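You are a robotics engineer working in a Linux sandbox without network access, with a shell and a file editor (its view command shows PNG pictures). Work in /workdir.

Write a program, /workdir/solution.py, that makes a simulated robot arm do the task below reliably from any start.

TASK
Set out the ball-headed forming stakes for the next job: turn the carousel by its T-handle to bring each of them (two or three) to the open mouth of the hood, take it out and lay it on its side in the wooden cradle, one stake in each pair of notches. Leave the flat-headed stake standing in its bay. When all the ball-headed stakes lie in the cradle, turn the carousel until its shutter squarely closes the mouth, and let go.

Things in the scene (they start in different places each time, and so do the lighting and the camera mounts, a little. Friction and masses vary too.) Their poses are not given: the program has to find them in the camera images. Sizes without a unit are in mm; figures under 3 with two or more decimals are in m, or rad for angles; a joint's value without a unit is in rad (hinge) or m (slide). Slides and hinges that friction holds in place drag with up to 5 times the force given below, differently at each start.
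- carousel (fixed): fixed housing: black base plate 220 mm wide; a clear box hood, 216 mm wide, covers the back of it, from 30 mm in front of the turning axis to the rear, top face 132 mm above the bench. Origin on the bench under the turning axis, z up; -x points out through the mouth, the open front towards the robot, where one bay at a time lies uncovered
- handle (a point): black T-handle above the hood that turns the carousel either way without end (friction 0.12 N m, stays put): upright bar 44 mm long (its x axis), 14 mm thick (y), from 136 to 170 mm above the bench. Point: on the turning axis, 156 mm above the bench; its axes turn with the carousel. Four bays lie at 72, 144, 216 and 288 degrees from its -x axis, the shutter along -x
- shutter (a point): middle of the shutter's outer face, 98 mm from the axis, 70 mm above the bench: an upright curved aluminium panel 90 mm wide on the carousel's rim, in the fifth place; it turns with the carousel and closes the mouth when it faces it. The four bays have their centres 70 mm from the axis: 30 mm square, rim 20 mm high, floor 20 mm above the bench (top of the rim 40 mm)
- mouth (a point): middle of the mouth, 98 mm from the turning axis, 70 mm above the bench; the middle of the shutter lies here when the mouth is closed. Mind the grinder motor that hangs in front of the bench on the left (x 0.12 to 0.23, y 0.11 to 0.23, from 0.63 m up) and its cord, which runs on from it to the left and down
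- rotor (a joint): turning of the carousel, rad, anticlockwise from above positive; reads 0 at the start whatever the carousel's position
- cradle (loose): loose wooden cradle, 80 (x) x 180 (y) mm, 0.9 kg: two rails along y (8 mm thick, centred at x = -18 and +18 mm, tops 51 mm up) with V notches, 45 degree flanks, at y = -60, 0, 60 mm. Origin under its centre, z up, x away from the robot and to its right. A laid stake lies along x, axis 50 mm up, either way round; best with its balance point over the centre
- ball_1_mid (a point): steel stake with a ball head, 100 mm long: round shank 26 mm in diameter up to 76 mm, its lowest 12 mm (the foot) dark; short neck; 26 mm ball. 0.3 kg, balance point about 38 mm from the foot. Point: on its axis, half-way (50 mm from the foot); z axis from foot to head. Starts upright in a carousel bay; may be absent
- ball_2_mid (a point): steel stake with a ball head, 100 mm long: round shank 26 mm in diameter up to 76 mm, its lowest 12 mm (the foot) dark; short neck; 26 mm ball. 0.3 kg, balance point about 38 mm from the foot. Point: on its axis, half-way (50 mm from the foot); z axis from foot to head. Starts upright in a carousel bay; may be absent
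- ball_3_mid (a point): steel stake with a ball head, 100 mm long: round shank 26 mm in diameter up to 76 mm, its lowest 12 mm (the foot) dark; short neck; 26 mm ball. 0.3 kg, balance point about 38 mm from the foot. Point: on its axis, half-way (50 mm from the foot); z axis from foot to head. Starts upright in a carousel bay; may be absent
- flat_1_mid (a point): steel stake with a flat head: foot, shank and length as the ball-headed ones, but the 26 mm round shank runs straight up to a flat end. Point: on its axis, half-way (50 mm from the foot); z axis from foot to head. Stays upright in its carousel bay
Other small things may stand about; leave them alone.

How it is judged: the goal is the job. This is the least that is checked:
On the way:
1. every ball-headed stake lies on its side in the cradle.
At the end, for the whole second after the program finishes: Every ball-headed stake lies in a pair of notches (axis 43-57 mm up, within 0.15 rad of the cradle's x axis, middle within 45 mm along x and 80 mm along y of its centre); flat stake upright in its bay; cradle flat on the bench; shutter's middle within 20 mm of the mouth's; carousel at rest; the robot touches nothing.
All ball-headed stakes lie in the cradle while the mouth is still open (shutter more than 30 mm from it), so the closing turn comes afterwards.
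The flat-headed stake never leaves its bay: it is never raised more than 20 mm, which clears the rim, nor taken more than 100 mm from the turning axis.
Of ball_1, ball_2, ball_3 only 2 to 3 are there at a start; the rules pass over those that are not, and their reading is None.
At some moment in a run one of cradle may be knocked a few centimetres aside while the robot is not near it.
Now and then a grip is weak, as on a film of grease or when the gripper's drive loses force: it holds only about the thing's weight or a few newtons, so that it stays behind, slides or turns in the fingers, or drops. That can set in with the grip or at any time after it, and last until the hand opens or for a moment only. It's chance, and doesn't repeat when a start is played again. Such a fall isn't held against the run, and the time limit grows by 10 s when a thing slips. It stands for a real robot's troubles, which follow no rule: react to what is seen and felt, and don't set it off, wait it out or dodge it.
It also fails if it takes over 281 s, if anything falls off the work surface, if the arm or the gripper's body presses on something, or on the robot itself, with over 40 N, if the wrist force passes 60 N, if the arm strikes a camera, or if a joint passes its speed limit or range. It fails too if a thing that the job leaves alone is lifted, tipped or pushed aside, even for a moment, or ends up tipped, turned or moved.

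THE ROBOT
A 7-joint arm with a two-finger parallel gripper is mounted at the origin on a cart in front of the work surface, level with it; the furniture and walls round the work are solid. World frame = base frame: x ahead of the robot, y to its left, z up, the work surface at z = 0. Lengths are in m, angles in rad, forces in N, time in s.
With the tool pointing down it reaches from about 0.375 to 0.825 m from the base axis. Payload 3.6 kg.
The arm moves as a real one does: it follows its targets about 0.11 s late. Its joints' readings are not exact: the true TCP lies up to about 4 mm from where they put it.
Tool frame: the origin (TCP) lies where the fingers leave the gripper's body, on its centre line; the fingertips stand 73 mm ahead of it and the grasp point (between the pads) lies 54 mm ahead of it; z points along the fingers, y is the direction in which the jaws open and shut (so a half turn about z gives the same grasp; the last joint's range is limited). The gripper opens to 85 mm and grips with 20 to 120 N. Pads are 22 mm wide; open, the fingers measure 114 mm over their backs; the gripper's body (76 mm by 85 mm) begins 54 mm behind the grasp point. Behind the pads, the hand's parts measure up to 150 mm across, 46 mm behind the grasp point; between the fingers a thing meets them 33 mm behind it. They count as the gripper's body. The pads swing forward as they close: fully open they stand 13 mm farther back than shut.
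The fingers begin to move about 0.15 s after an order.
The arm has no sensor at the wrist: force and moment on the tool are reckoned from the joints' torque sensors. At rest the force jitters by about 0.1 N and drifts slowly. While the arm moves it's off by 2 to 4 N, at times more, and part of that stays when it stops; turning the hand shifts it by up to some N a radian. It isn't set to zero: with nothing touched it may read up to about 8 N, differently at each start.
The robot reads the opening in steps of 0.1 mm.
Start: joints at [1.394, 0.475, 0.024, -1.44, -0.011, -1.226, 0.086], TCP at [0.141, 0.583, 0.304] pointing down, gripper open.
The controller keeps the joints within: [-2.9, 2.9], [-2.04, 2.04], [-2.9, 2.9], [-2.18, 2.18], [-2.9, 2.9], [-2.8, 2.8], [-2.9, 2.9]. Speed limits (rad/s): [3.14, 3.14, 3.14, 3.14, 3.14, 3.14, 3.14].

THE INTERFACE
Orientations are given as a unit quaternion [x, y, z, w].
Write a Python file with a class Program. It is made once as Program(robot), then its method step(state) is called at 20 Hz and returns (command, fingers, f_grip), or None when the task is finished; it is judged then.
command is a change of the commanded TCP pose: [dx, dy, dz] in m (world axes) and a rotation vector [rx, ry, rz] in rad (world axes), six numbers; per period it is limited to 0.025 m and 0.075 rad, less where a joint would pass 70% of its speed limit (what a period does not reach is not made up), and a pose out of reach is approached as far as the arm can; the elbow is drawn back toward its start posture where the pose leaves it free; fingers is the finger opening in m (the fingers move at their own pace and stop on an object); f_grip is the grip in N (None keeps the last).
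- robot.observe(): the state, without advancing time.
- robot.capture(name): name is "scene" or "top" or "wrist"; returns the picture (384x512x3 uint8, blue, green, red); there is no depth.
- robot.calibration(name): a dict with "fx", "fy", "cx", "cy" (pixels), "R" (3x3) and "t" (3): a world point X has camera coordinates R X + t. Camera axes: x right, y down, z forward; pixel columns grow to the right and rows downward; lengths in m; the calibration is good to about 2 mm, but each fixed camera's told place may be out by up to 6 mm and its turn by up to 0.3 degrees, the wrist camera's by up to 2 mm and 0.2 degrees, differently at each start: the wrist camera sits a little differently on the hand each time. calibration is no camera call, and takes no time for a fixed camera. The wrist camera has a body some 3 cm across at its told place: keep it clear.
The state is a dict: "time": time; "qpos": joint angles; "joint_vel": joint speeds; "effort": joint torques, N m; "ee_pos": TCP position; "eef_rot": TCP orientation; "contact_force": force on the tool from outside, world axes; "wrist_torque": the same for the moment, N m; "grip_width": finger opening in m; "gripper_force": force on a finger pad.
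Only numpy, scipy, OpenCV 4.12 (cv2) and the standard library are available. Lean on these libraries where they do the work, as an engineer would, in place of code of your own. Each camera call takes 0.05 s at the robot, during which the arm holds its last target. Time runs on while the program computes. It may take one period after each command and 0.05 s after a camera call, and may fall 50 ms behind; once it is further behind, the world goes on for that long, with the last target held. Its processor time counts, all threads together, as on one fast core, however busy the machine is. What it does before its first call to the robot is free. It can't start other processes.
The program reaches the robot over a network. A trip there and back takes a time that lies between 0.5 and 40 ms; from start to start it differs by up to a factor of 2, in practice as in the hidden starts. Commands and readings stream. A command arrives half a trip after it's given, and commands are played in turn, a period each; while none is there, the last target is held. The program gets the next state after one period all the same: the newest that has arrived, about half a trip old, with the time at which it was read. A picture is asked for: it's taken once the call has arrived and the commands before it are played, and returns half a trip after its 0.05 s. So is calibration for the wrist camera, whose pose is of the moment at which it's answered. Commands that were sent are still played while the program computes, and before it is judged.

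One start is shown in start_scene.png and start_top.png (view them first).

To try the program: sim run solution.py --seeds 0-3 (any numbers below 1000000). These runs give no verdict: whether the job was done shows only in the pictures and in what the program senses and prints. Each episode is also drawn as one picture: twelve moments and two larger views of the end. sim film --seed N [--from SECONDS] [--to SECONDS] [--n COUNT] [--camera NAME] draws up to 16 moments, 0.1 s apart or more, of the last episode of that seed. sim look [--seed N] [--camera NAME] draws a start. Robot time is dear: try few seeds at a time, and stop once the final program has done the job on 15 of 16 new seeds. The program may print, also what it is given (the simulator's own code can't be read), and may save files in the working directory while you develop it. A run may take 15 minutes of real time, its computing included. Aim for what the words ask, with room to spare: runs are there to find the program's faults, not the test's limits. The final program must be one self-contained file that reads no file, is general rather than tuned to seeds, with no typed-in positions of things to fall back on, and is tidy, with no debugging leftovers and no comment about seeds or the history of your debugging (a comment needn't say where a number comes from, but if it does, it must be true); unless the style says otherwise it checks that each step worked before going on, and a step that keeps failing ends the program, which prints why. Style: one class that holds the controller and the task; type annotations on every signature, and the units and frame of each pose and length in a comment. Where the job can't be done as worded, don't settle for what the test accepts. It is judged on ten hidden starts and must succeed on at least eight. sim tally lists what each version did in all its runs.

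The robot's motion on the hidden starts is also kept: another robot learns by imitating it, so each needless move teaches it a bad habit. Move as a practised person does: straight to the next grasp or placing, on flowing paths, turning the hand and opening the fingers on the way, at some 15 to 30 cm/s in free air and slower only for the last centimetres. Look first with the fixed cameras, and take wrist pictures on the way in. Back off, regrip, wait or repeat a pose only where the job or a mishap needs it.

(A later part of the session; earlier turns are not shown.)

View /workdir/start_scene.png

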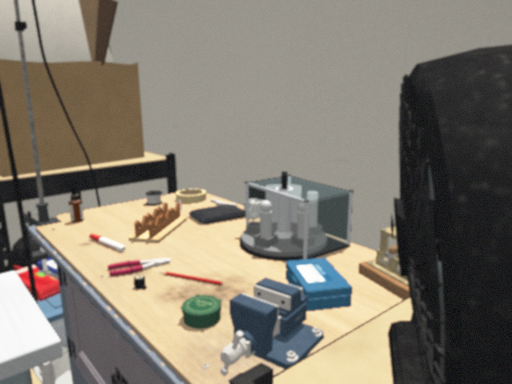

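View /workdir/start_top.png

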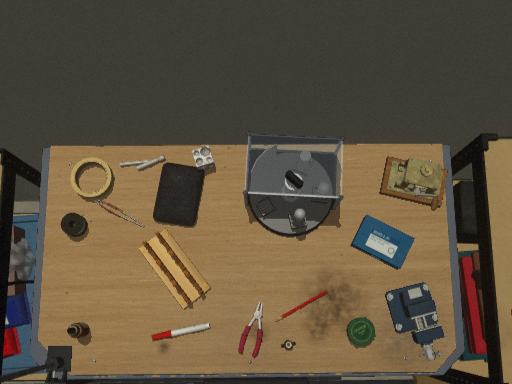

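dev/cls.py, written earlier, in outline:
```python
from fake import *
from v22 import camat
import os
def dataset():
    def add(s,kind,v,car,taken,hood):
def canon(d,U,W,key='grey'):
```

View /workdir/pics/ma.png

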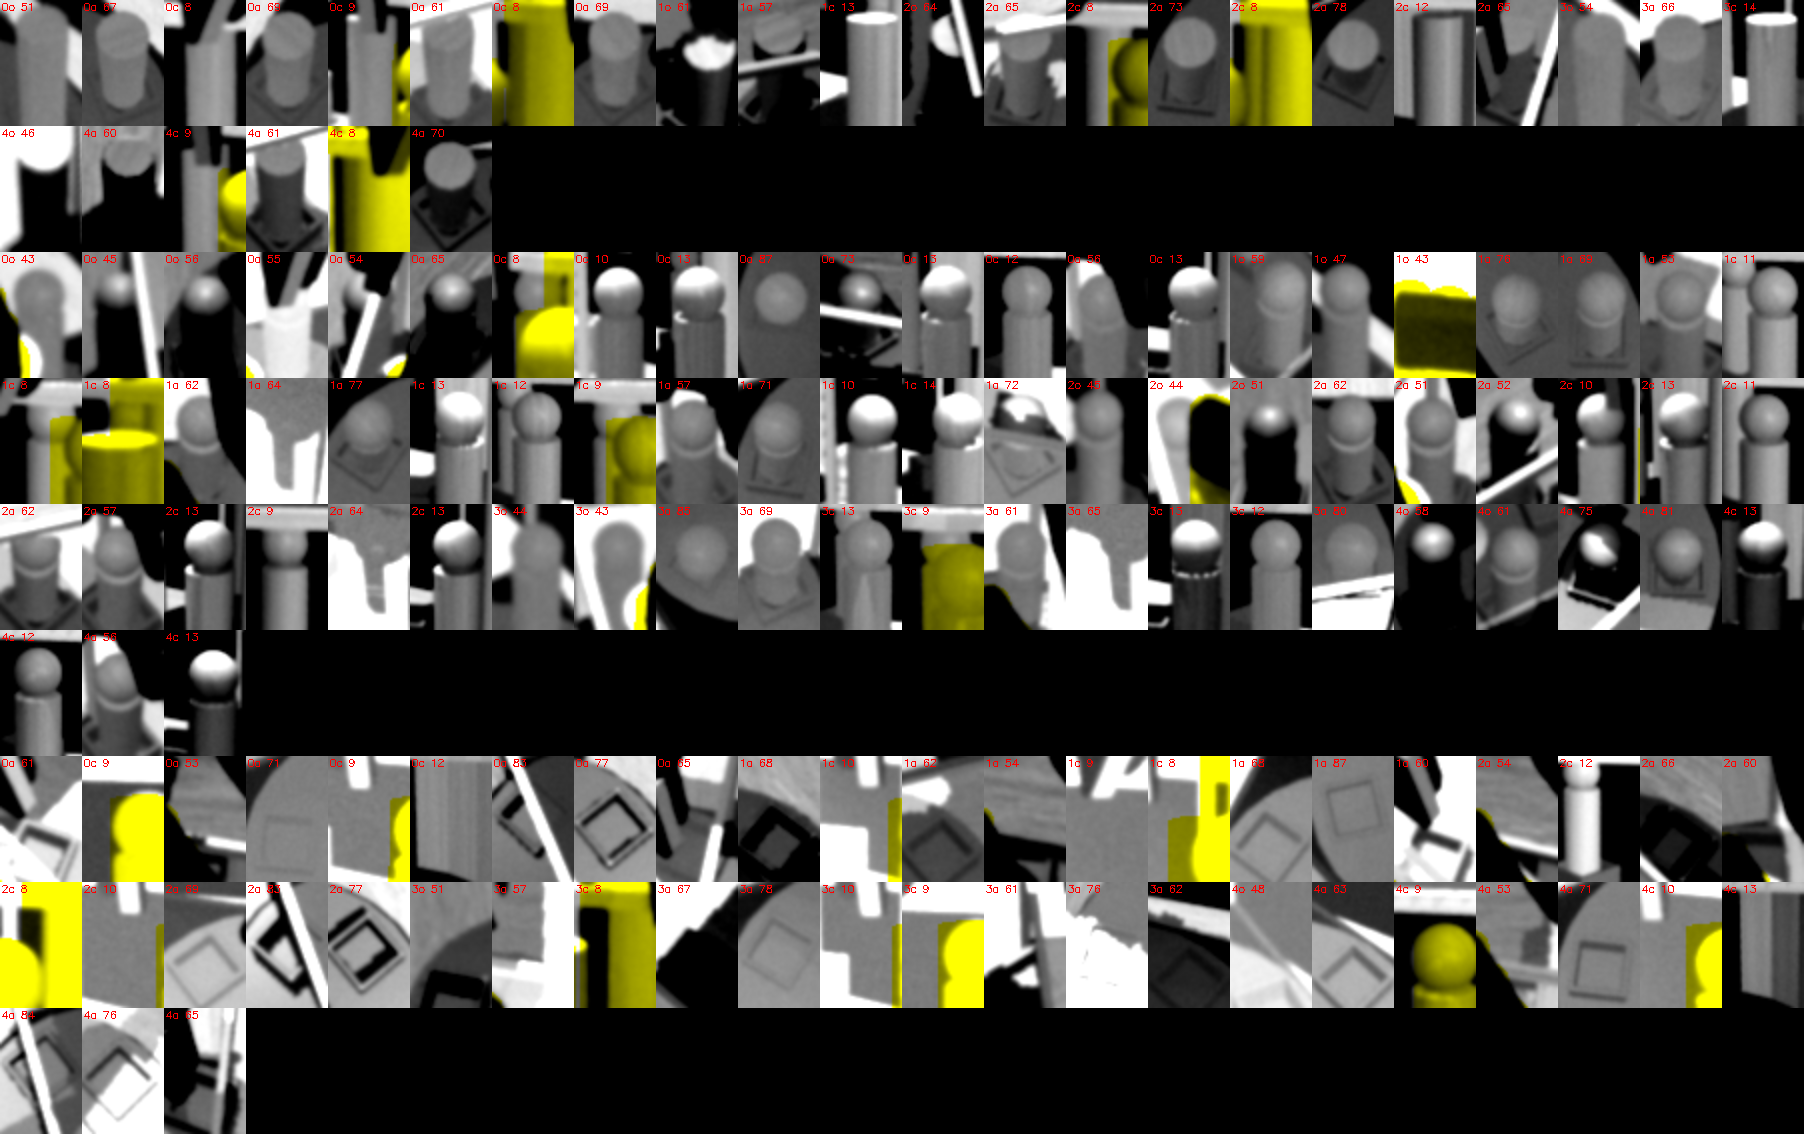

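```bash
cd /workdir && export OMP_NUM_THREADS=1; cat > dev/cls2.py <<'E'
from cls import *
from scipy.optimize import minimize
D=dataset();R=6
U=np.arange(-17-R,18.+R);W=np.arange(18+R,-32.-R,-1)
def sob(a): return cv2.Scharr(a,-1,1,0)/32,cv2.Scharr(a,-1,0,1)/32
def render(s,flat):
    u,w=np.meshgrid(np.arange(-17,18.),np.arange(18,-32.,-1));c=np.sqrt(1-s*s);top=13*c if flat else -11*c
    half=np.sqrt(np.maximum(169-u*u,0));step=lambda x:np.clip(x+.5,0,1)
    side=step(13-abs(u))*step(top-w)*step(w+87*c+s*half)
    cap=step(13-abs(u))*step(s*half-abs(w-top));ball=0*u if flat else step(13-np.hypot(u,w))
    return u,w,side*(1-cap)*(1-ball),cap*(1-ball),ball
def feats(d,eps=.04):
    g,s,mm,X,eye=canon(d,U,W);h=hidden(d,X,eye)|(g<28)
    g=cv2.GaussianBlur(np.sqrt(g+4),(0,0),.7);gx,gy=sob(g);z=gx+1j*gy;e=eps/max(mm,.7)
    ok=~cv2.dilate(np.uint8(h),np.ones((3,3))).astype(bool)
    n=z/np.sqrt(abs(z)**2+e*e)*ok;out=[]
    cor=lambda a,t:cv2.matchTemplate(np.float32(np.dstack([a.real,a.imag])),np.float32(np.dstack([t.real,t.imag])),cv2.TM_CCORR)
    for flat in(0,1):
        u,w,side,cap,ball=render(s,flat);B=lambda a:cv2.GaussianBlur(np.float32(a),(0,0),max(.8,.7*mm))
        def edge(m): a,b=sob(B(m));t=a+1j*b;return t
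        sil=edge(side+cap+ball);sil=sil**2/(abs(sil)+1e-6)
        cr=sum(edge(m)**2/(abs(edge(m))+1e-6) for m in(side,cap,ball));cr=(cr-sil)/2
        F=[cor(n*n,sil)/100,cor(n*n,cr)/30]
        if flat:
            m1=B(cap)>.97;m2=(B(side)>.97)&(w>-24)
            q1=(.35-abs(n)**2)*ok;q2=(.2-n.imag**2)*ok
            F+=[cor(q1+0j,m1+0j)/300,cor(q2+0j,m2+0j)/300]
        else:
            m=B(ball)>.97;t=-(u-1j*(w-2));t=t/(abs(t)+2)*m;m2=(B(side)>.97)&(w>-24);q2=(.2-n.imag**2)*ok
            F+=[cor(n,t)/300,cor(q2+0j,m2+0j)/300]
        out.append(np.array(F))
    return np.array(out),ok[R+5:R+32,R+4:-R-4].mean()
if __name__=='__main__':
  for eps in(.025,.05):
   Fs=[feats(d,eps) for d in D]
   for wts in([1,1,0,0],[1,1,1,1],[1,.5,2,1],[1,.5,3,2]):
    print(eps,wts)
    for kind in('top','scene','out','above','close'):
      r={l:[] for l in'BFE'}
      for d,(F,vis) in zip(D,Fs):
        if d['kind']==kind and vis>.6: r[d['lab']].append((F*np.array(wts)[:,None,None]).sum(1).max((1,2)))
      r={l:np.array(v) for l,v in r.items()};df={l:v[:,0]-v[:,1] for l,v in r.items()};mx={l:v.max(1) for l,v in r.items()}
      auc=lambda a,b:(a[:,None]>b).mean()
      print(f"   {kind:6s} BvF {auc(df['B'],df['F']):.3f}  B {np.percentile(df['B'],[0,20,50]).round(2)} F {np.percentile(df['F'],[50,80,100]).round(2)} | SvE {auc(np.r_[mx['B'],mx['F']],mx['E']):.3f} S {np.percentile(np.r_[mx['B'],mx['F']],[0,20,50]).round(2)} E {np.percentile(mx['E'],[50,80,100]).round(2)}")
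E
python3 dev/cls2.py
```

```text
0.025 [1, 1, 0, 0]
   top    BvF 0.358  B [0.15 0.2  0.28] F [0.33 0.36 0.4 ] | SvE 1.000 S [0.74 1.25 1.42] E [0.48 0.59 0.64]
   scene  BvF 0.858  B [-1.01 -0.22  0.  ] F [-1.03 -0.08  0.13] | SvE 0.878 S [0.62 0.82 1.  ] E [0.7  0.82 0.94]
   out    BvF 0.818  B [-0.18  0.13  0.16] F [-0.39 -0.2   0.48] | SvE 1.000 S [0.71 0.95 1.15] E [0.56 0.58 0.6 ]
   above  BvF 0.758  B [-0.66  0.19  0.37] F [0.12 0.35 0.49] | SvE 0.957 S [0.62 1.04 1.36] E [0.51 0.71 1.3 ]
   close  BvF 0.938  B [-0.61 -0.29  0.03] F [-0.93 -0.43 -0.19] | SvE 0.881 S [0.19 0.95 1.13] E [0.53 0.83 1.1 ]
0.025 [1, 1, 1, 1]
   top    BvF 0.968  B [1.26 1.56 1.7 ] F [1.1  1.31 1.51] | SvE 1.000 S [0.84 1.68 1.95] E [0.26 0.39 0.51]
   scene  BvF 0.887  B [-0.71  0.55  0.97] F [-0.87  0.61  1.05] | SvE 0.967 S [0.51 1.1  1.35] E [0.56 0.66 0.82]
   out    BvF 0.909  B [0.35 0.97 1.6 ] F [-0.14  0.7   1.32] | SvE 1.000 S [0.7  1.22 1.74] E [0.43 0.45 0.46]
   above  BvF 0.937  B [0.19 1.19 1.77] F [0.38 0.87 1.13] | SvE 0.954 S [0.26 1.24 1.67] E [0.49 0.78 1.34]
   close  BvF 0.988  B [-0.39  0.73  1.24] F [-0.9  -0.12  0.01] | SvE 0.933 S [0.38 1.34 1.74] E [0.44 0.82 1.45]
0.025 [1, 0.5, 2, 1]
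   top    BvF 0.987  B [2.15 2.73 2.86] F [1.78 2.2  2.31] | SvE 1.000 S [0.89 1.71 2.19] E [0.34 0.41 0.54]
   scene  BvF 0.884  B [0.36 1.23 1.62] F [0.24 1.16 1.64] | SvE 0.856 S [0.92 1.23 1.7 ] E [0.66 1.29 1.75]
   out    BvF 0.855  B [0.97 2.05 2.92] F [1.28 1.86 2.4 ] | SvE 1.000 S [0.98 1.29 2.2 ] E [0.36 0.41 0.45]
   above  BvF 0.949  B [0.83 1.92 2.6 ] F [0.95 1.1  1.71] | SvE 0.929 S [0.52 1.25 1.72] E [0.69 1.03 1.51]
   close  BvF 0.981  B [0.16 1.67 2.13] F [0.05 0.7  0.8 ] | SvE 0.944 S [0.76 1.6  2.22] E [0.86 1.11 1.3 ]
0.025 [1, 0.5, 3, 2]
   top    BvF 0.984  B [3.22 4.1  4.35] F [2.7  3.31 3.5 ] | SvE 1.000 S [1.04 2.09 2.8 ] E [0.22 0.42 0.8 ]
   scene  BvF 0.891  B [0.81 1.99 2.67] F [0.61 1.77 2.7 ] | SvE 0.850 S [1.24 1.74 2.36] E [0.93 1.85 2.43]
   out    BvF 0.855  B [1.49 3.1  4.36] F [2.18 2.87 3.73] | SvE 1.000 S [1.18 1.68 3.01] E [0.49 0.59 0.65]
   above  BvF 0.937  B [1.42 2.84 3.89] F [1.44 1.81 2.66] | SvE 0.917 S [0.5  1.55 2.23] E [0.91 1.23 2.2 ]
   close  BvF 0.981  B [0.42 2.69 3.24] F [0.11 1.16 1.28] | SvE 0.930 S [1.17 2.25 2.9 ] E [1.3  1.63 2.1 ]
0.05 [1, 1, 0, 0]
   top    BvF 0.368  B [0.12 0.18 0.27] F [0.32 0.33 0.39] | SvE 1.000 S [0.71 1.16 1.36] E [0.46 0.53 0.62]
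   scene  BvF 0.851  B [-1.01 -0.24 -0.  ] F [-0.9  -0.07  0.12] | SvE 0.883 S [0.62 0.81 0.95] E [0.69 0.8  0.92]
   out    BvF 0.800  B [-0.22  0.06  0.17] F [-0.27 -0.07  0.45] | SvE 1.000 S [0.6  0.85 1.04] E [0.54 0.57 0.6 ]
   above  BvF 0.781  B [-0.63  0.11  0.34] F [0.05 0.28 0.43] | SvE 0.948 S [0.58 0.87 1.11] E [0.44 0.68 1.13]
   close  BvF 0.888  B [-0.56 -0.34  0.05] F [-0.83 -0.3  -0.11] | SvE 0.907 S [0.2  0.9  1.07] E [0.46 0.79 0.95]
0.05 [1, 1, 1, 1]
   top    BvF 0.952  B [0.96 1.39 1.6 ] F [0.89 1.16 1.33] | SvE 1.000 S [0.85 1.65 1.89] E [0.26 0.4  0.48]
   scene  BvF 0.884  B [-0.74  0.45  0.92] F [-0.86  0.52  0.95] | SvE 0.967 S [0.53 1.06 1.31] E [0.59 0.67 0.85]
   out    BvF 0.873  B [0.06 0.51 1.28] F [-0.31  0.61  1.14] | SvE 1.000 S [0.63 1.15 1.59] E [0.46 0.46 0.47]
   above  BvF 0.909  B [0.09 0.55 1.17] F [0.01 0.52 0.77] | SvE 0.953 S [0.24 1.08 1.5 ] E [0.44 0.74 1.21]
   close  BvF 0.988  B [-0.32  0.43  1.06] F [-0.83 -0.09  0.01] | SvE 0.911 S [0.43 1.27 1.63] E [0.64 0.92 1.35]
0.05 [1, 0.5, 2, 1]
   top    BvF 0.978  B [1.68 2.44 2.7 ] F [1.4  1.86 2.01] | SvE 1.000 S [0.87 1.59 2.14] E [0.36 0.44 0.55]
   scene  BvF 0.905  B [0.31 1.13 1.57] F [0.21 1.08 1.51] | SvE 0.856 S [0.89 1.21 1.69] E [0.7  1.28 1.75]
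   out    BvF 0.818  B [0.33 1.19 2.37] F [0.92 1.61 2.07] | SvE 1.000 S [0.82 1.29 2.02] E [0.43 0.46 0.47]
   above  BvF 0.917  B [0.07 1.05 1.82] F [0.31 0.65 1.02] | SvE 0.928 S [0.55 1.11 1.57] E [0.7  0.97 1.47]
   close  BvF 0.981  B [0.18 1.32 1.96] F [-0.05  0.58  0.68] | SvE 0.937 S [0.74 1.55 2.1 ] E [0.88 1.13 1.29]
0.05 [1, 0.5, 3, 2]
   top    BvF 0.978  B [2.5  3.62 4.  ] F [2.14 2.79 3.02] | SvE 1.000 S [1.02 1.98 2.74] E [0.29 0.48 0.83]
   scene  BvF 0.898  B [0.75 1.85 2.49] F [0.56 1.64 2.48] | SvE 0.850 S [1.3  1.7  2.35] E [0.96 1.85 2.45]
   out    BvF 0.818  B [0.45 1.76 3.43] F [1.63 2.49 3.22] | SvE 1.000 S [0.94 1.78 2.76] E [0.64 0.66 0.67]
   above  BvF 0.917  B [0.02 1.36 2.58] F [0.54 0.97 1.62] | SvE 0.908 S [0.79 1.37 2.07] E [0.94 1.28 2.18]
   close  BvF 0.981  B [0.42 2.11 2.96] F [0.02 0.95 1.05] | SvE 0.930 S [1.16 2.15 2.77] E [1.34 1.69 2.07]
```

```bash
cd /workdir && export OMP_NUM_THREADS=1; cat > dev/cls3.py <<'E'
from cls2 import *
def mouth(d): return d['kind']=='close' and -.1<Pr._wrap(d['car'][2]+d['b']*2*np.pi/5-d['hood'])<.55
def feats(d,eps=.025,er=.97,bl=1.):
    g,s,mm,X,eye=canon(d,U,W);h=hidden(d,X,eye)|(g<28)
    g=cv2.GaussianBlur(np.sqrt(g+4),(0,0),.7);gx,gy=sob(g);z=gx+1j*gy;e=eps/max(mm,.7)
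    ok=~cv2.dilate(np.uint8(h),np.ones((3,3))).astype(bool)
    n=z/np.sqrt(abs(z)**2+e*e)*ok;out=[]
    cor=lambda a,t:cv2.matchTemplate(np.float32(np.dstack([a.real,a.imag])),np.float32(np.dstack([t.real,t.imag])),cv2.TM_CCORR)
    for flat in(0,1):
        u,w,side,cap,ball=render(s,flat);B=lambda a:cv2.GaussianBlur(np.float32(a),(0,0),max(.8,bl*mm))
        def edge(m): a,b=sob(B(m));t=a+1j*b;return t
        sil=edge(side+cap+ball);sil=sil**2/(abs(sil)+1e-6)
        cr=sum(edge(m)**2/(abs(edge(m))+1e-6) for m in(side,cap,ball));cr=(cr-sil)/2
        m2=(B(side)>er)&(w>-20);M=lambda a,m:cor(a+0j,m+0j)/(m.sum()+20)
        m=B(cap if flat else ball)>er
        t=-(u-1j*(w-2));t=t/(abs(t)+2)*m
        ax=np.sign(w-2)*m*(abs(w-2)>2)
        F=[cor(n*n,sil)/abs(sil).sum(),cor(n*n,cr)/abs(cr).sum(),M((.4-abs(n)**2)*ok,m) if flat else cor(n,t)/(m.sum()+20),M((.3-n.imag**2)*ok,m2),M(n.real*0+0,m) if flat else cor(n.imag+0j,ax+0j)/(abs(ax).sum()+20)]
        out.append(np.array(F))
    return np.array(out),ok[R+5:R+32,R+4:-R-4].mean(),s
if __name__=='__main__':
  np.set_printoptions(precision=2)
  Fs=[feats(d) for d in D];wts=np.array([1,.5,.5,.5,0])
  for kind in sys.argv[1:]:
   for l in'BFE':
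    for d,(F,vis,s) in zip(D,Fs):
        k='mouth' if mouth(d) else d['kind']
        if k==kind and vis>.6 and d['lab']==l:
            T=(F*wts[:,None,None]).sum(1).reshape(2,-1);i=T.argmax(1);f=F.reshape(2,5,-1)
            print(k,l,d['s'],d['b'],f'{s:.2f} {vis:.2f}',f[0,:,i[0]],f[1,:4,i[1]],T.max(1),np.divmod(i[0],13))
E
python3 dev/cls3.py top out mouth
```

```text
top B 0 2 0.97 1.00 [0.84 0.22 0.55 0.02 0.55] [ 0.77  0.21 -0.48  0.03] [1.24 0.65] (np.int64(5), np.int64(6))
top B 0 3 0.98 1.00 [ 0.47  0.55  0.65 -0.07  0.74] [ 0.47  0.57 -0.55 -0.24] [1.03 0.36] (np.int64(7), np.int64(5))
top B 0 4 0.98 1.00 [ 0.4   0.68  0.64 -0.04  0.7 ] [ 0.37  0.69 -0.55 -0.21] [1.03 0.34] (np.int64(6), np.int64(4))
top B 1 2 0.97 1.00 [0.41 0.55 0.63 0.   0.67] [ 0.41  0.56 -0.51 -0.07] [1.  0.4] (np.int64(7), np.int64(7))
top B 1 3 0.97 1.00 [0.27 0.55 0.63 0.08 0.69] [ 0.24  0.56 -0.49  0.05] [0.9 0.3] (np.int64(7), np.int64(7))
top B 1 4 0.98 1.00 [ 0.44  0.58  0.61 -0.05  0.63] [ 0.39  0.56 -0.49 -0.24] [1.01 0.31] (np.int64(7), np.int64(6))
top B 2 1 0.96 1.00 [0.42 0.55 0.64 0.02 0.66] [ 0.42  0.57 -0.5  -0.04] [1.02 0.43] (np.int64(7), np.int64(6))
top B 2 2 0.97 1.00 [ 0.13  0.51  0.24 -0.08 -0.13] [ 0.03  0.52 -0.51 -0.3 ] [ 0.46 -0.12] (np.int64(8), np.int64(7))
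top B 2 3 0.98 1.00 [ 0.44  0.54  0.64 -0.01  0.67] [ 0.41  0.57 -0.55 -0.12] [1.02 0.36] (np.int64(7), np.int64(4))
top B 3 2 0.97 1.00 [0.55 0.35 0.6  0.01 0.67] [ 0.5   0.39 -0.42  0.04] [1.03 0.51] (np.int64(7), np.int64(7))
top B 3 3 0.98 1.00 [ 0.19  0.41  0.55 -0.29  0.57] [ 0.11  0.41 -0.46 -0.58] [ 0.52 -0.2 ] (np.int64(6), np.int64(6))
top B 4 2 0.98 1.00 [ 0.46  0.74  0.65 -0.02  0.68] [ 0.39  0.81 -0.55 -0.27] [1.14 0.38] (np.int64(5), np.int64(7))
top B 4 3 0.97 1.00 [0.44 0.64 0.62 0.03 0.69] [ 0.33  0.67 -0.53  0.03] [1.08 0.41] (np.int64(6), np.int64(7))
top B 5 1 0.98 1.00 [0.39 0.65 0.65 0.03 0.7 ] [ 0.38  0.64 -0.55 -0.24] [1.05 0.31] (np.int64(5), np.int64(7))
top B 5 3 0.96 1.00 [0.49 0.46 0.63 0.03 0.72] [ 0.45  0.5  -0.52 -0.04] [1.05 0.42] (np.int64(7), np.int64(6))
top B 5 4 0.97 1.00 [0.31 0.51 0.63 0.01 0.71] [ 0.28  0.53 -0.52 -0.11] [0.88 0.24] (np.int64(7), np.int64(7))
top B 6 1 0.97 1.00 [ 0.41  0.68  0.63 -0.03  0.67] [ 0.33  0.69 -0.53  0.04] [1.05 0.43] (np.int64(7), np.int64(5))
top B 6 3 0.98 1.00 [ 0.52  0.74  0.65 -0.    0.7 ] [ 0.45  0.8  -0.55 -0.13] [1.21 0.51] (np.int64(5), np.int64(7))
top B 6 4 0.97 1.00 [0.37 0.68 0.65 0.05 0.73] [ 0.35  0.71 -0.53 -0.07] [1.06 0.4 ] (np.int64(6), np.int64(5))
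top B 7 3 0.96 1.00 [0.4  0.23 0.51 0.06 0.43] [ 0.3   0.26 -0.39 -0.  ] [0.8  0.24] (np.int64(6), np.int64(6))
top B 7 4 0.97 1.00 [0.66 0.33 0.6  0.04 0.58] [ 0.6   0.33 -0.45 -0.04] [1.14 0.52] (np.int64(6), np.int64(6))
top B 8 3 0.98 1.00 [ 0.44  0.74  0.64 -0.03  0.69] [ 0.42  0.77 -0.55 -0.33] [1.11 0.36] (np.int64(5), np.int64(7))
top B 8 4 0.97 1.00 [ 0.25  0.43  0.59 -0.07  0.59] [ 0.19  0.38 -0.53 -0.29] [ 0.72 -0.03] (np.int64(4), np.int64(7))
top B 9 2 0.97 1.00 [0.39 0.67 0.62 0.01 0.65] [ 0.36  0.62 -0.53 -0.1 ] [1.05 0.36] (np.int64(7), np.int64(5))
top B 9 3 0.98 1.00 [ 0.61  0.81  0.65 -0.14  0.71] [ 0.58  0.81 -0.55 -0.31] [1.27 0.56] (np.int64(5), np.int64(5))
top B 9 4 0.98 1.00 [ 0.56  0.74  0.64 -0.05  0.72] [ 0.54  0.82 -0.55 -0.28] [1.23 0.54] (np.int64(6), np.int64(5))
top B 10 1 0.96 1.00 [0.31 0.53 0.63 0.04 0.69] [ 0.32  0.57 -0.51  0.06] [0.91 0.38] (np.int64(8), np.int64(7))
top B 10 3 0.98 1.00 [ 0.42  0.57  0.63 -0.05  0.68] [ 0.41  0.58 -0.55 -0.22] [1.   0.31] (np.int64(6), np.int64(7))
top B 10 4 0.98 1.00 [0.37 0.54 0.65 0.05 0.69] [ 0.35  0.53 -0.54  0.01] [1.   0.34] (np.int64(7), np.int64(7))
top B 11 1 0.98 1.00 [ 0.27  0.61  0.45 -0.09  0.37] [ 0.2   0.63 -0.55 -0.15] [0.75 0.17] (np.int64(7), np.int64(5))
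top B 11 4 0.97 1.00 [ 0.24  0.3   0.57 -0.21  0.6 ] [ 0.15  0.29 -0.53 -0.32] [ 0.56 -0.13] (np.int64(5), np.int64(6))
top F 0 1 0.96 1.00 [0.65 0.27 0.12 0.02 0.26] [ 0.6   0.4  -0.21  0.07] [0.86 0.73] (np.int64(2), np.int64(6))
top F 1 1 0.98 1.00 [0.56 0.75 0.37 0.01 0.47] [ 0.55  0.8  -0.42 -0.02] [1.12 0.73] (np.int64(4), np.int64(5))
top F 2 4 0.97 1.00 [ 0.34  0.5   0.    0.07 -0.1 ] [ 0.27  0.56 -0.53  0.16] [0.63 0.37] (np.int64(2), np.int64(7))
top F 3 1 0.97 1.00 [0.6  0.37 0.17 0.05 0.03] [ 0.53  0.49 -0.22  0.06] [0.9 0.7] (np.int64(3), np.int64(6))
top F 4 1 0.98 1.00 [0.67 0.8  0.34 0.06 0.18] [ 0.6   0.86 -0.39 -0.08] [1.27 0.79] (np.int64(4), np.int64(7))
top F 5 2 0.97 1.00 [ 0.38  0.75  0.24 -0.04 -0.01] [ 0.3   0.81 -0.41 -0.24] [0.86 0.37] (np.int64(2), np.int64(7))
top F 6 2 0.98 1.00 [0.54 0.75 0.35 0.11 0.45] [ 0.5   0.79 -0.22  0.1 ] [1.15 0.84] (np.int64(5), np.int64(7))
top F 7 2 0.97 1.00 [0.57 0.55 0.13 0.09 0.08] [ 0.44  0.6  -0.2   0.02] [0.96 0.66] (np.int64(2), np.int64(6))
top F 8 1 0.96 1.00 [0.43 0.62 0.26 0.07 0.06] [ 0.37  0.75 -0.27  0.18] [0.91 0.7 ] (np.int64(3), np.int64(4))
top F 9 1 0.96 1.00 [0.38 0.47 0.43 0.05 0.4 ] [ 0.31  0.78 -0.32  0.19] [0.86 0.63] (np.int64(4), np.int64(7))
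top F 10 2 0.97 1.00 [ 0.4   0.54  0.12  0.05 -0.05] [ 0.27  0.62 -0.3  -0.03] [0.75 0.41] (np.int64(0), np.int64(5))
top F 11 3 0.96 1.00 [ 0.3   0.57  0.32  0.08 -0.  ] [ 0.25  0.67 -0.3   0.13] [0.78 0.5 ] (np.int64(3), np.int64(7))
top E 3 4 0.99 1.00 [ 0.26  0.02  0.12 -0.3  -0.05] [ 0.05  0.42 -0.42  0.07] [0.18 0.09] (np.int64(12), np.int64(12))
top E 4 4 0.96 1.00 [-0.07  0.4   0.1   0.01  0.33] [-0.14  0.48 -0.52  0.  ] [ 0.18 -0.16] (np.int64(6), np.int64(12))
top E 7 1 0.98 1.00 [ 0.4  -0.2   0.19 -0.22 -0.1 ] [ 0.25 -0.24 -0.48  0.02] [ 0.29 -0.1 ] (np.int64(12), np.int64(5))
top E 8 2 0.98 1.00 [-0.04  0.52 -0.02 -0.21  0.07] [ 0.13  0.25 -0.54  0.03] [ 0.1  -0.01] (np.int64(0), np.int64(2))
top E 11 2 0.96 1.00 [ 0.05 -0.06  0.27  0.06  0.4 ] [ 0.25 -0.32 -0.5   0.06] [ 0.18 -0.13] (np.int64(6), np.int64(12))
out B 0 2 0.69 0.98 [ 0.62 -0.09  0.24  0.02  0.38] [ 0.53  0.08 -0.27  0.03] [0.7  0.45] (np.int64(6), np.int64(4))
out B 0 3 0.71 1.00 [ 0.69 -0.16  0.37  0.16  0.57] [ 0.73  0.3  -0.54  0.02] [0.88 0.62] (np.int64(6), np.int64(4))
out B 0 4 0.83 1.00 [0.63 0.19 0.66 0.13 0.71] [ 0.67  0.79 -0.54 -0.  ] [1.12 0.79] (np.int64(7), np.int64(6))
out B 1 2 0.86 1.00 [0.61 0.23 0.57 0.18 0.56] [ 0.52  0.36 -0.39  0.11] [1.11 0.56] (np.int64(1), np.int64(12))
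out B 1 3 0.73 1.00 [0.64 0.19 0.64 0.16 0.62] [ 0.5   0.34 -0.44  0.05] [1.13 0.47] (np.int64(3), np.int64(4))
out B 2 1 0.71 1.00 [0.67 0.21 0.64 0.16 0.62] [ 0.62  0.34 -0.45  0.06] [1.18 0.6 ] (np.int64(3), np.int64(3))
out B 2 3 0.78 1.00 [0.66 0.28 0.38 0.13 0.38] [ 0.67  0.59 -0.54 -0.18] [1.06 0.61] (np.int64(11), np.int64(6))
out B 3 2 0.70 1.00 [ 0.55 -0.01  0.54  0.12  0.49] [ 0.53 -0.01 -0.25  0.11] [0.87 0.46] (np.int64(7), np.int64(10))
out B 3 3 0.68 1.00 [ 0.72  0.03  0.29 -0.01  0.42] [ 0.63  0.07 -0.21  0.08] [0.87 0.6 ] (np.int64(7), np.int64(8))
out B 4 2 0.85 1.00 [0.71 0.32 0.64 0.13 0.67] [ 0.57  0.75 -0.55 -0.12] [1.26 0.61] (np.int64(6), np.int64(5))
out B 4 3 0.88 1.00 [0.49 0.46 0.6  0.19 0.6 ] [ 0.44  0.39 -0.47 -0.08] [1.12 0.36] (np.int64(8), np.int64(5))
out F 0 1 0.78 1.00 [ 0.71 -0.14  0.1   0.15  0.13] [ 0.7   0.15 -0.02  0.21] [0.76 0.87] (np.int64(0), np.int64(7))
out F 1 1 0.87 1.00 [0.6  0.31 0.42 0.2  0.49] [ 0.53  0.74 -0.4   0.11] [1.06 0.75] (np.int64(8), np.int64(12))
out F 2 4 0.90 1.00 [ 0.51 -0.02  0.21  0.2   0.19] [ 0.58  0.32 -0.49  0.17] [0.7  0.58] (np.int64(0), np.int64(12))
out F 3 1 0.81 1.00 [ 0.75 -0.12  0.05  0.17  0.03] [0.74 0.16 0.11 0.22] [0.8  0.98] (np.int64(4), np.int64(6))
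out F 4 1 0.72 1.00 [ 0.62 -0.12  0.41  0.12  0.72] [ 0.62  0.91 -0.16  0.05] [0.82 1.02] (np.int64(0), np.int64(6))
out E 3 4 0.78 1.00 [0.08 0.08 0.1  0.07 0.11] [ 0.08  0.38 -0.03  0.  ] [0.21 0.26] (np.int64(4), np.int64(0))
out E 4 4 0.75 1.00 [-0.14  0.33 -0.01  0.03  0.01] [-0.01  0.23  0.01 -0.07] [0.04 0.08] (np.int64(9), np.int64(7))
mouth B 0 4 0.23 1.00 [0.76 0.14 0.3  0.01 0.29] [ 0.66  0.68 -0.4  -0.08] [0.99 0.77] (np.int64(4), np.int64(7))
mouth B 0 2 0.23 1.00 [ 0.61  0.11  0.23 -0.    0.22] [ 0.47  0.62 -0.4  -0.09] [0.78 0.54] (np.int64(4), np.int64(8))
mouth B 0 3 0.23 1.00 [0.59 0.26 0.3  0.02 0.29] [ 0.55  0.61 -0.4  -0.07] [0.88 0.62] (np.int64(4), np.int64(9))
mouth B 1 2 0.23 1.00 [ 0.64  0.31  0.45 -0.04  0.47] [ 0.55  0.51 -0.4  -0.1 ] [0.99 0.55] (np.int64(3), np.int64(12))
mouth B 1 4 0.24 1.00 [0.46 0.11 0.38 0.08 0.31] [ 0.26  0.37 -0.42 -0.09] [0.75 0.19] (np.int64(5), np.int64(12))
mouth B 2 2 0.23 1.00 [0.5  0.42 0.3  0.1  0.21] [ 0.57  0.22 -0.39 -0.16] [0.91 0.4 ] (np.int64(5), np.int64(7))
mouth B 2 1 0.23 1.00 [0.61 0.37 0.4  0.03 0.31] [ 0.35  0.36 -0.14 -0.2 ] [1.01 0.35] (np.int64(5), np.int64(8))
mouth B 2 3 0.23 1.00 [0.6  0.39 0.33 0.16 0.22] [ 0.62  0.07 -0.4  -0.14] [1.03 0.39] (np.int64(6), np.int64(10))
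mouth B 3 2 0.23 1.00 [ 0.64  0.32  0.42 -0.3   0.49] [ 0.5   0.27  0.02 -0.32] [0.86 0.48] (np.int64(4), np.int64(10))
mouth B 4 2 0.23 1.00 [0.62 0.46 0.44 0.04 0.45] [ 0.48  0.54 -0.4  -0.16] [1.08 0.47] (np.int64(5), np.int64(5))
mouth B 4 3 0.23 1.00 [ 0.64  0.42  0.46 -0.06  0.51] [ 0.5   0.15  0.08 -0.36] [1.04 0.44] (np.int64(6), np.int64(11))
mouth F 1 1 0.23 1.00 [ 0.58 -0.47  0.14  0.25 -0.01] [ 0.79  0.83 -0.41  0.24] [0.54 1.12] (np.int64(9), np.int64(12))
mouth F 3 1 0.23 1.00 [ 0.59 -0.34  0.17  0.22 -0.01] [ 0.8   0.8  -0.36  0.22] [0.61 1.13] (np.int64(0), np.int64(10))
```

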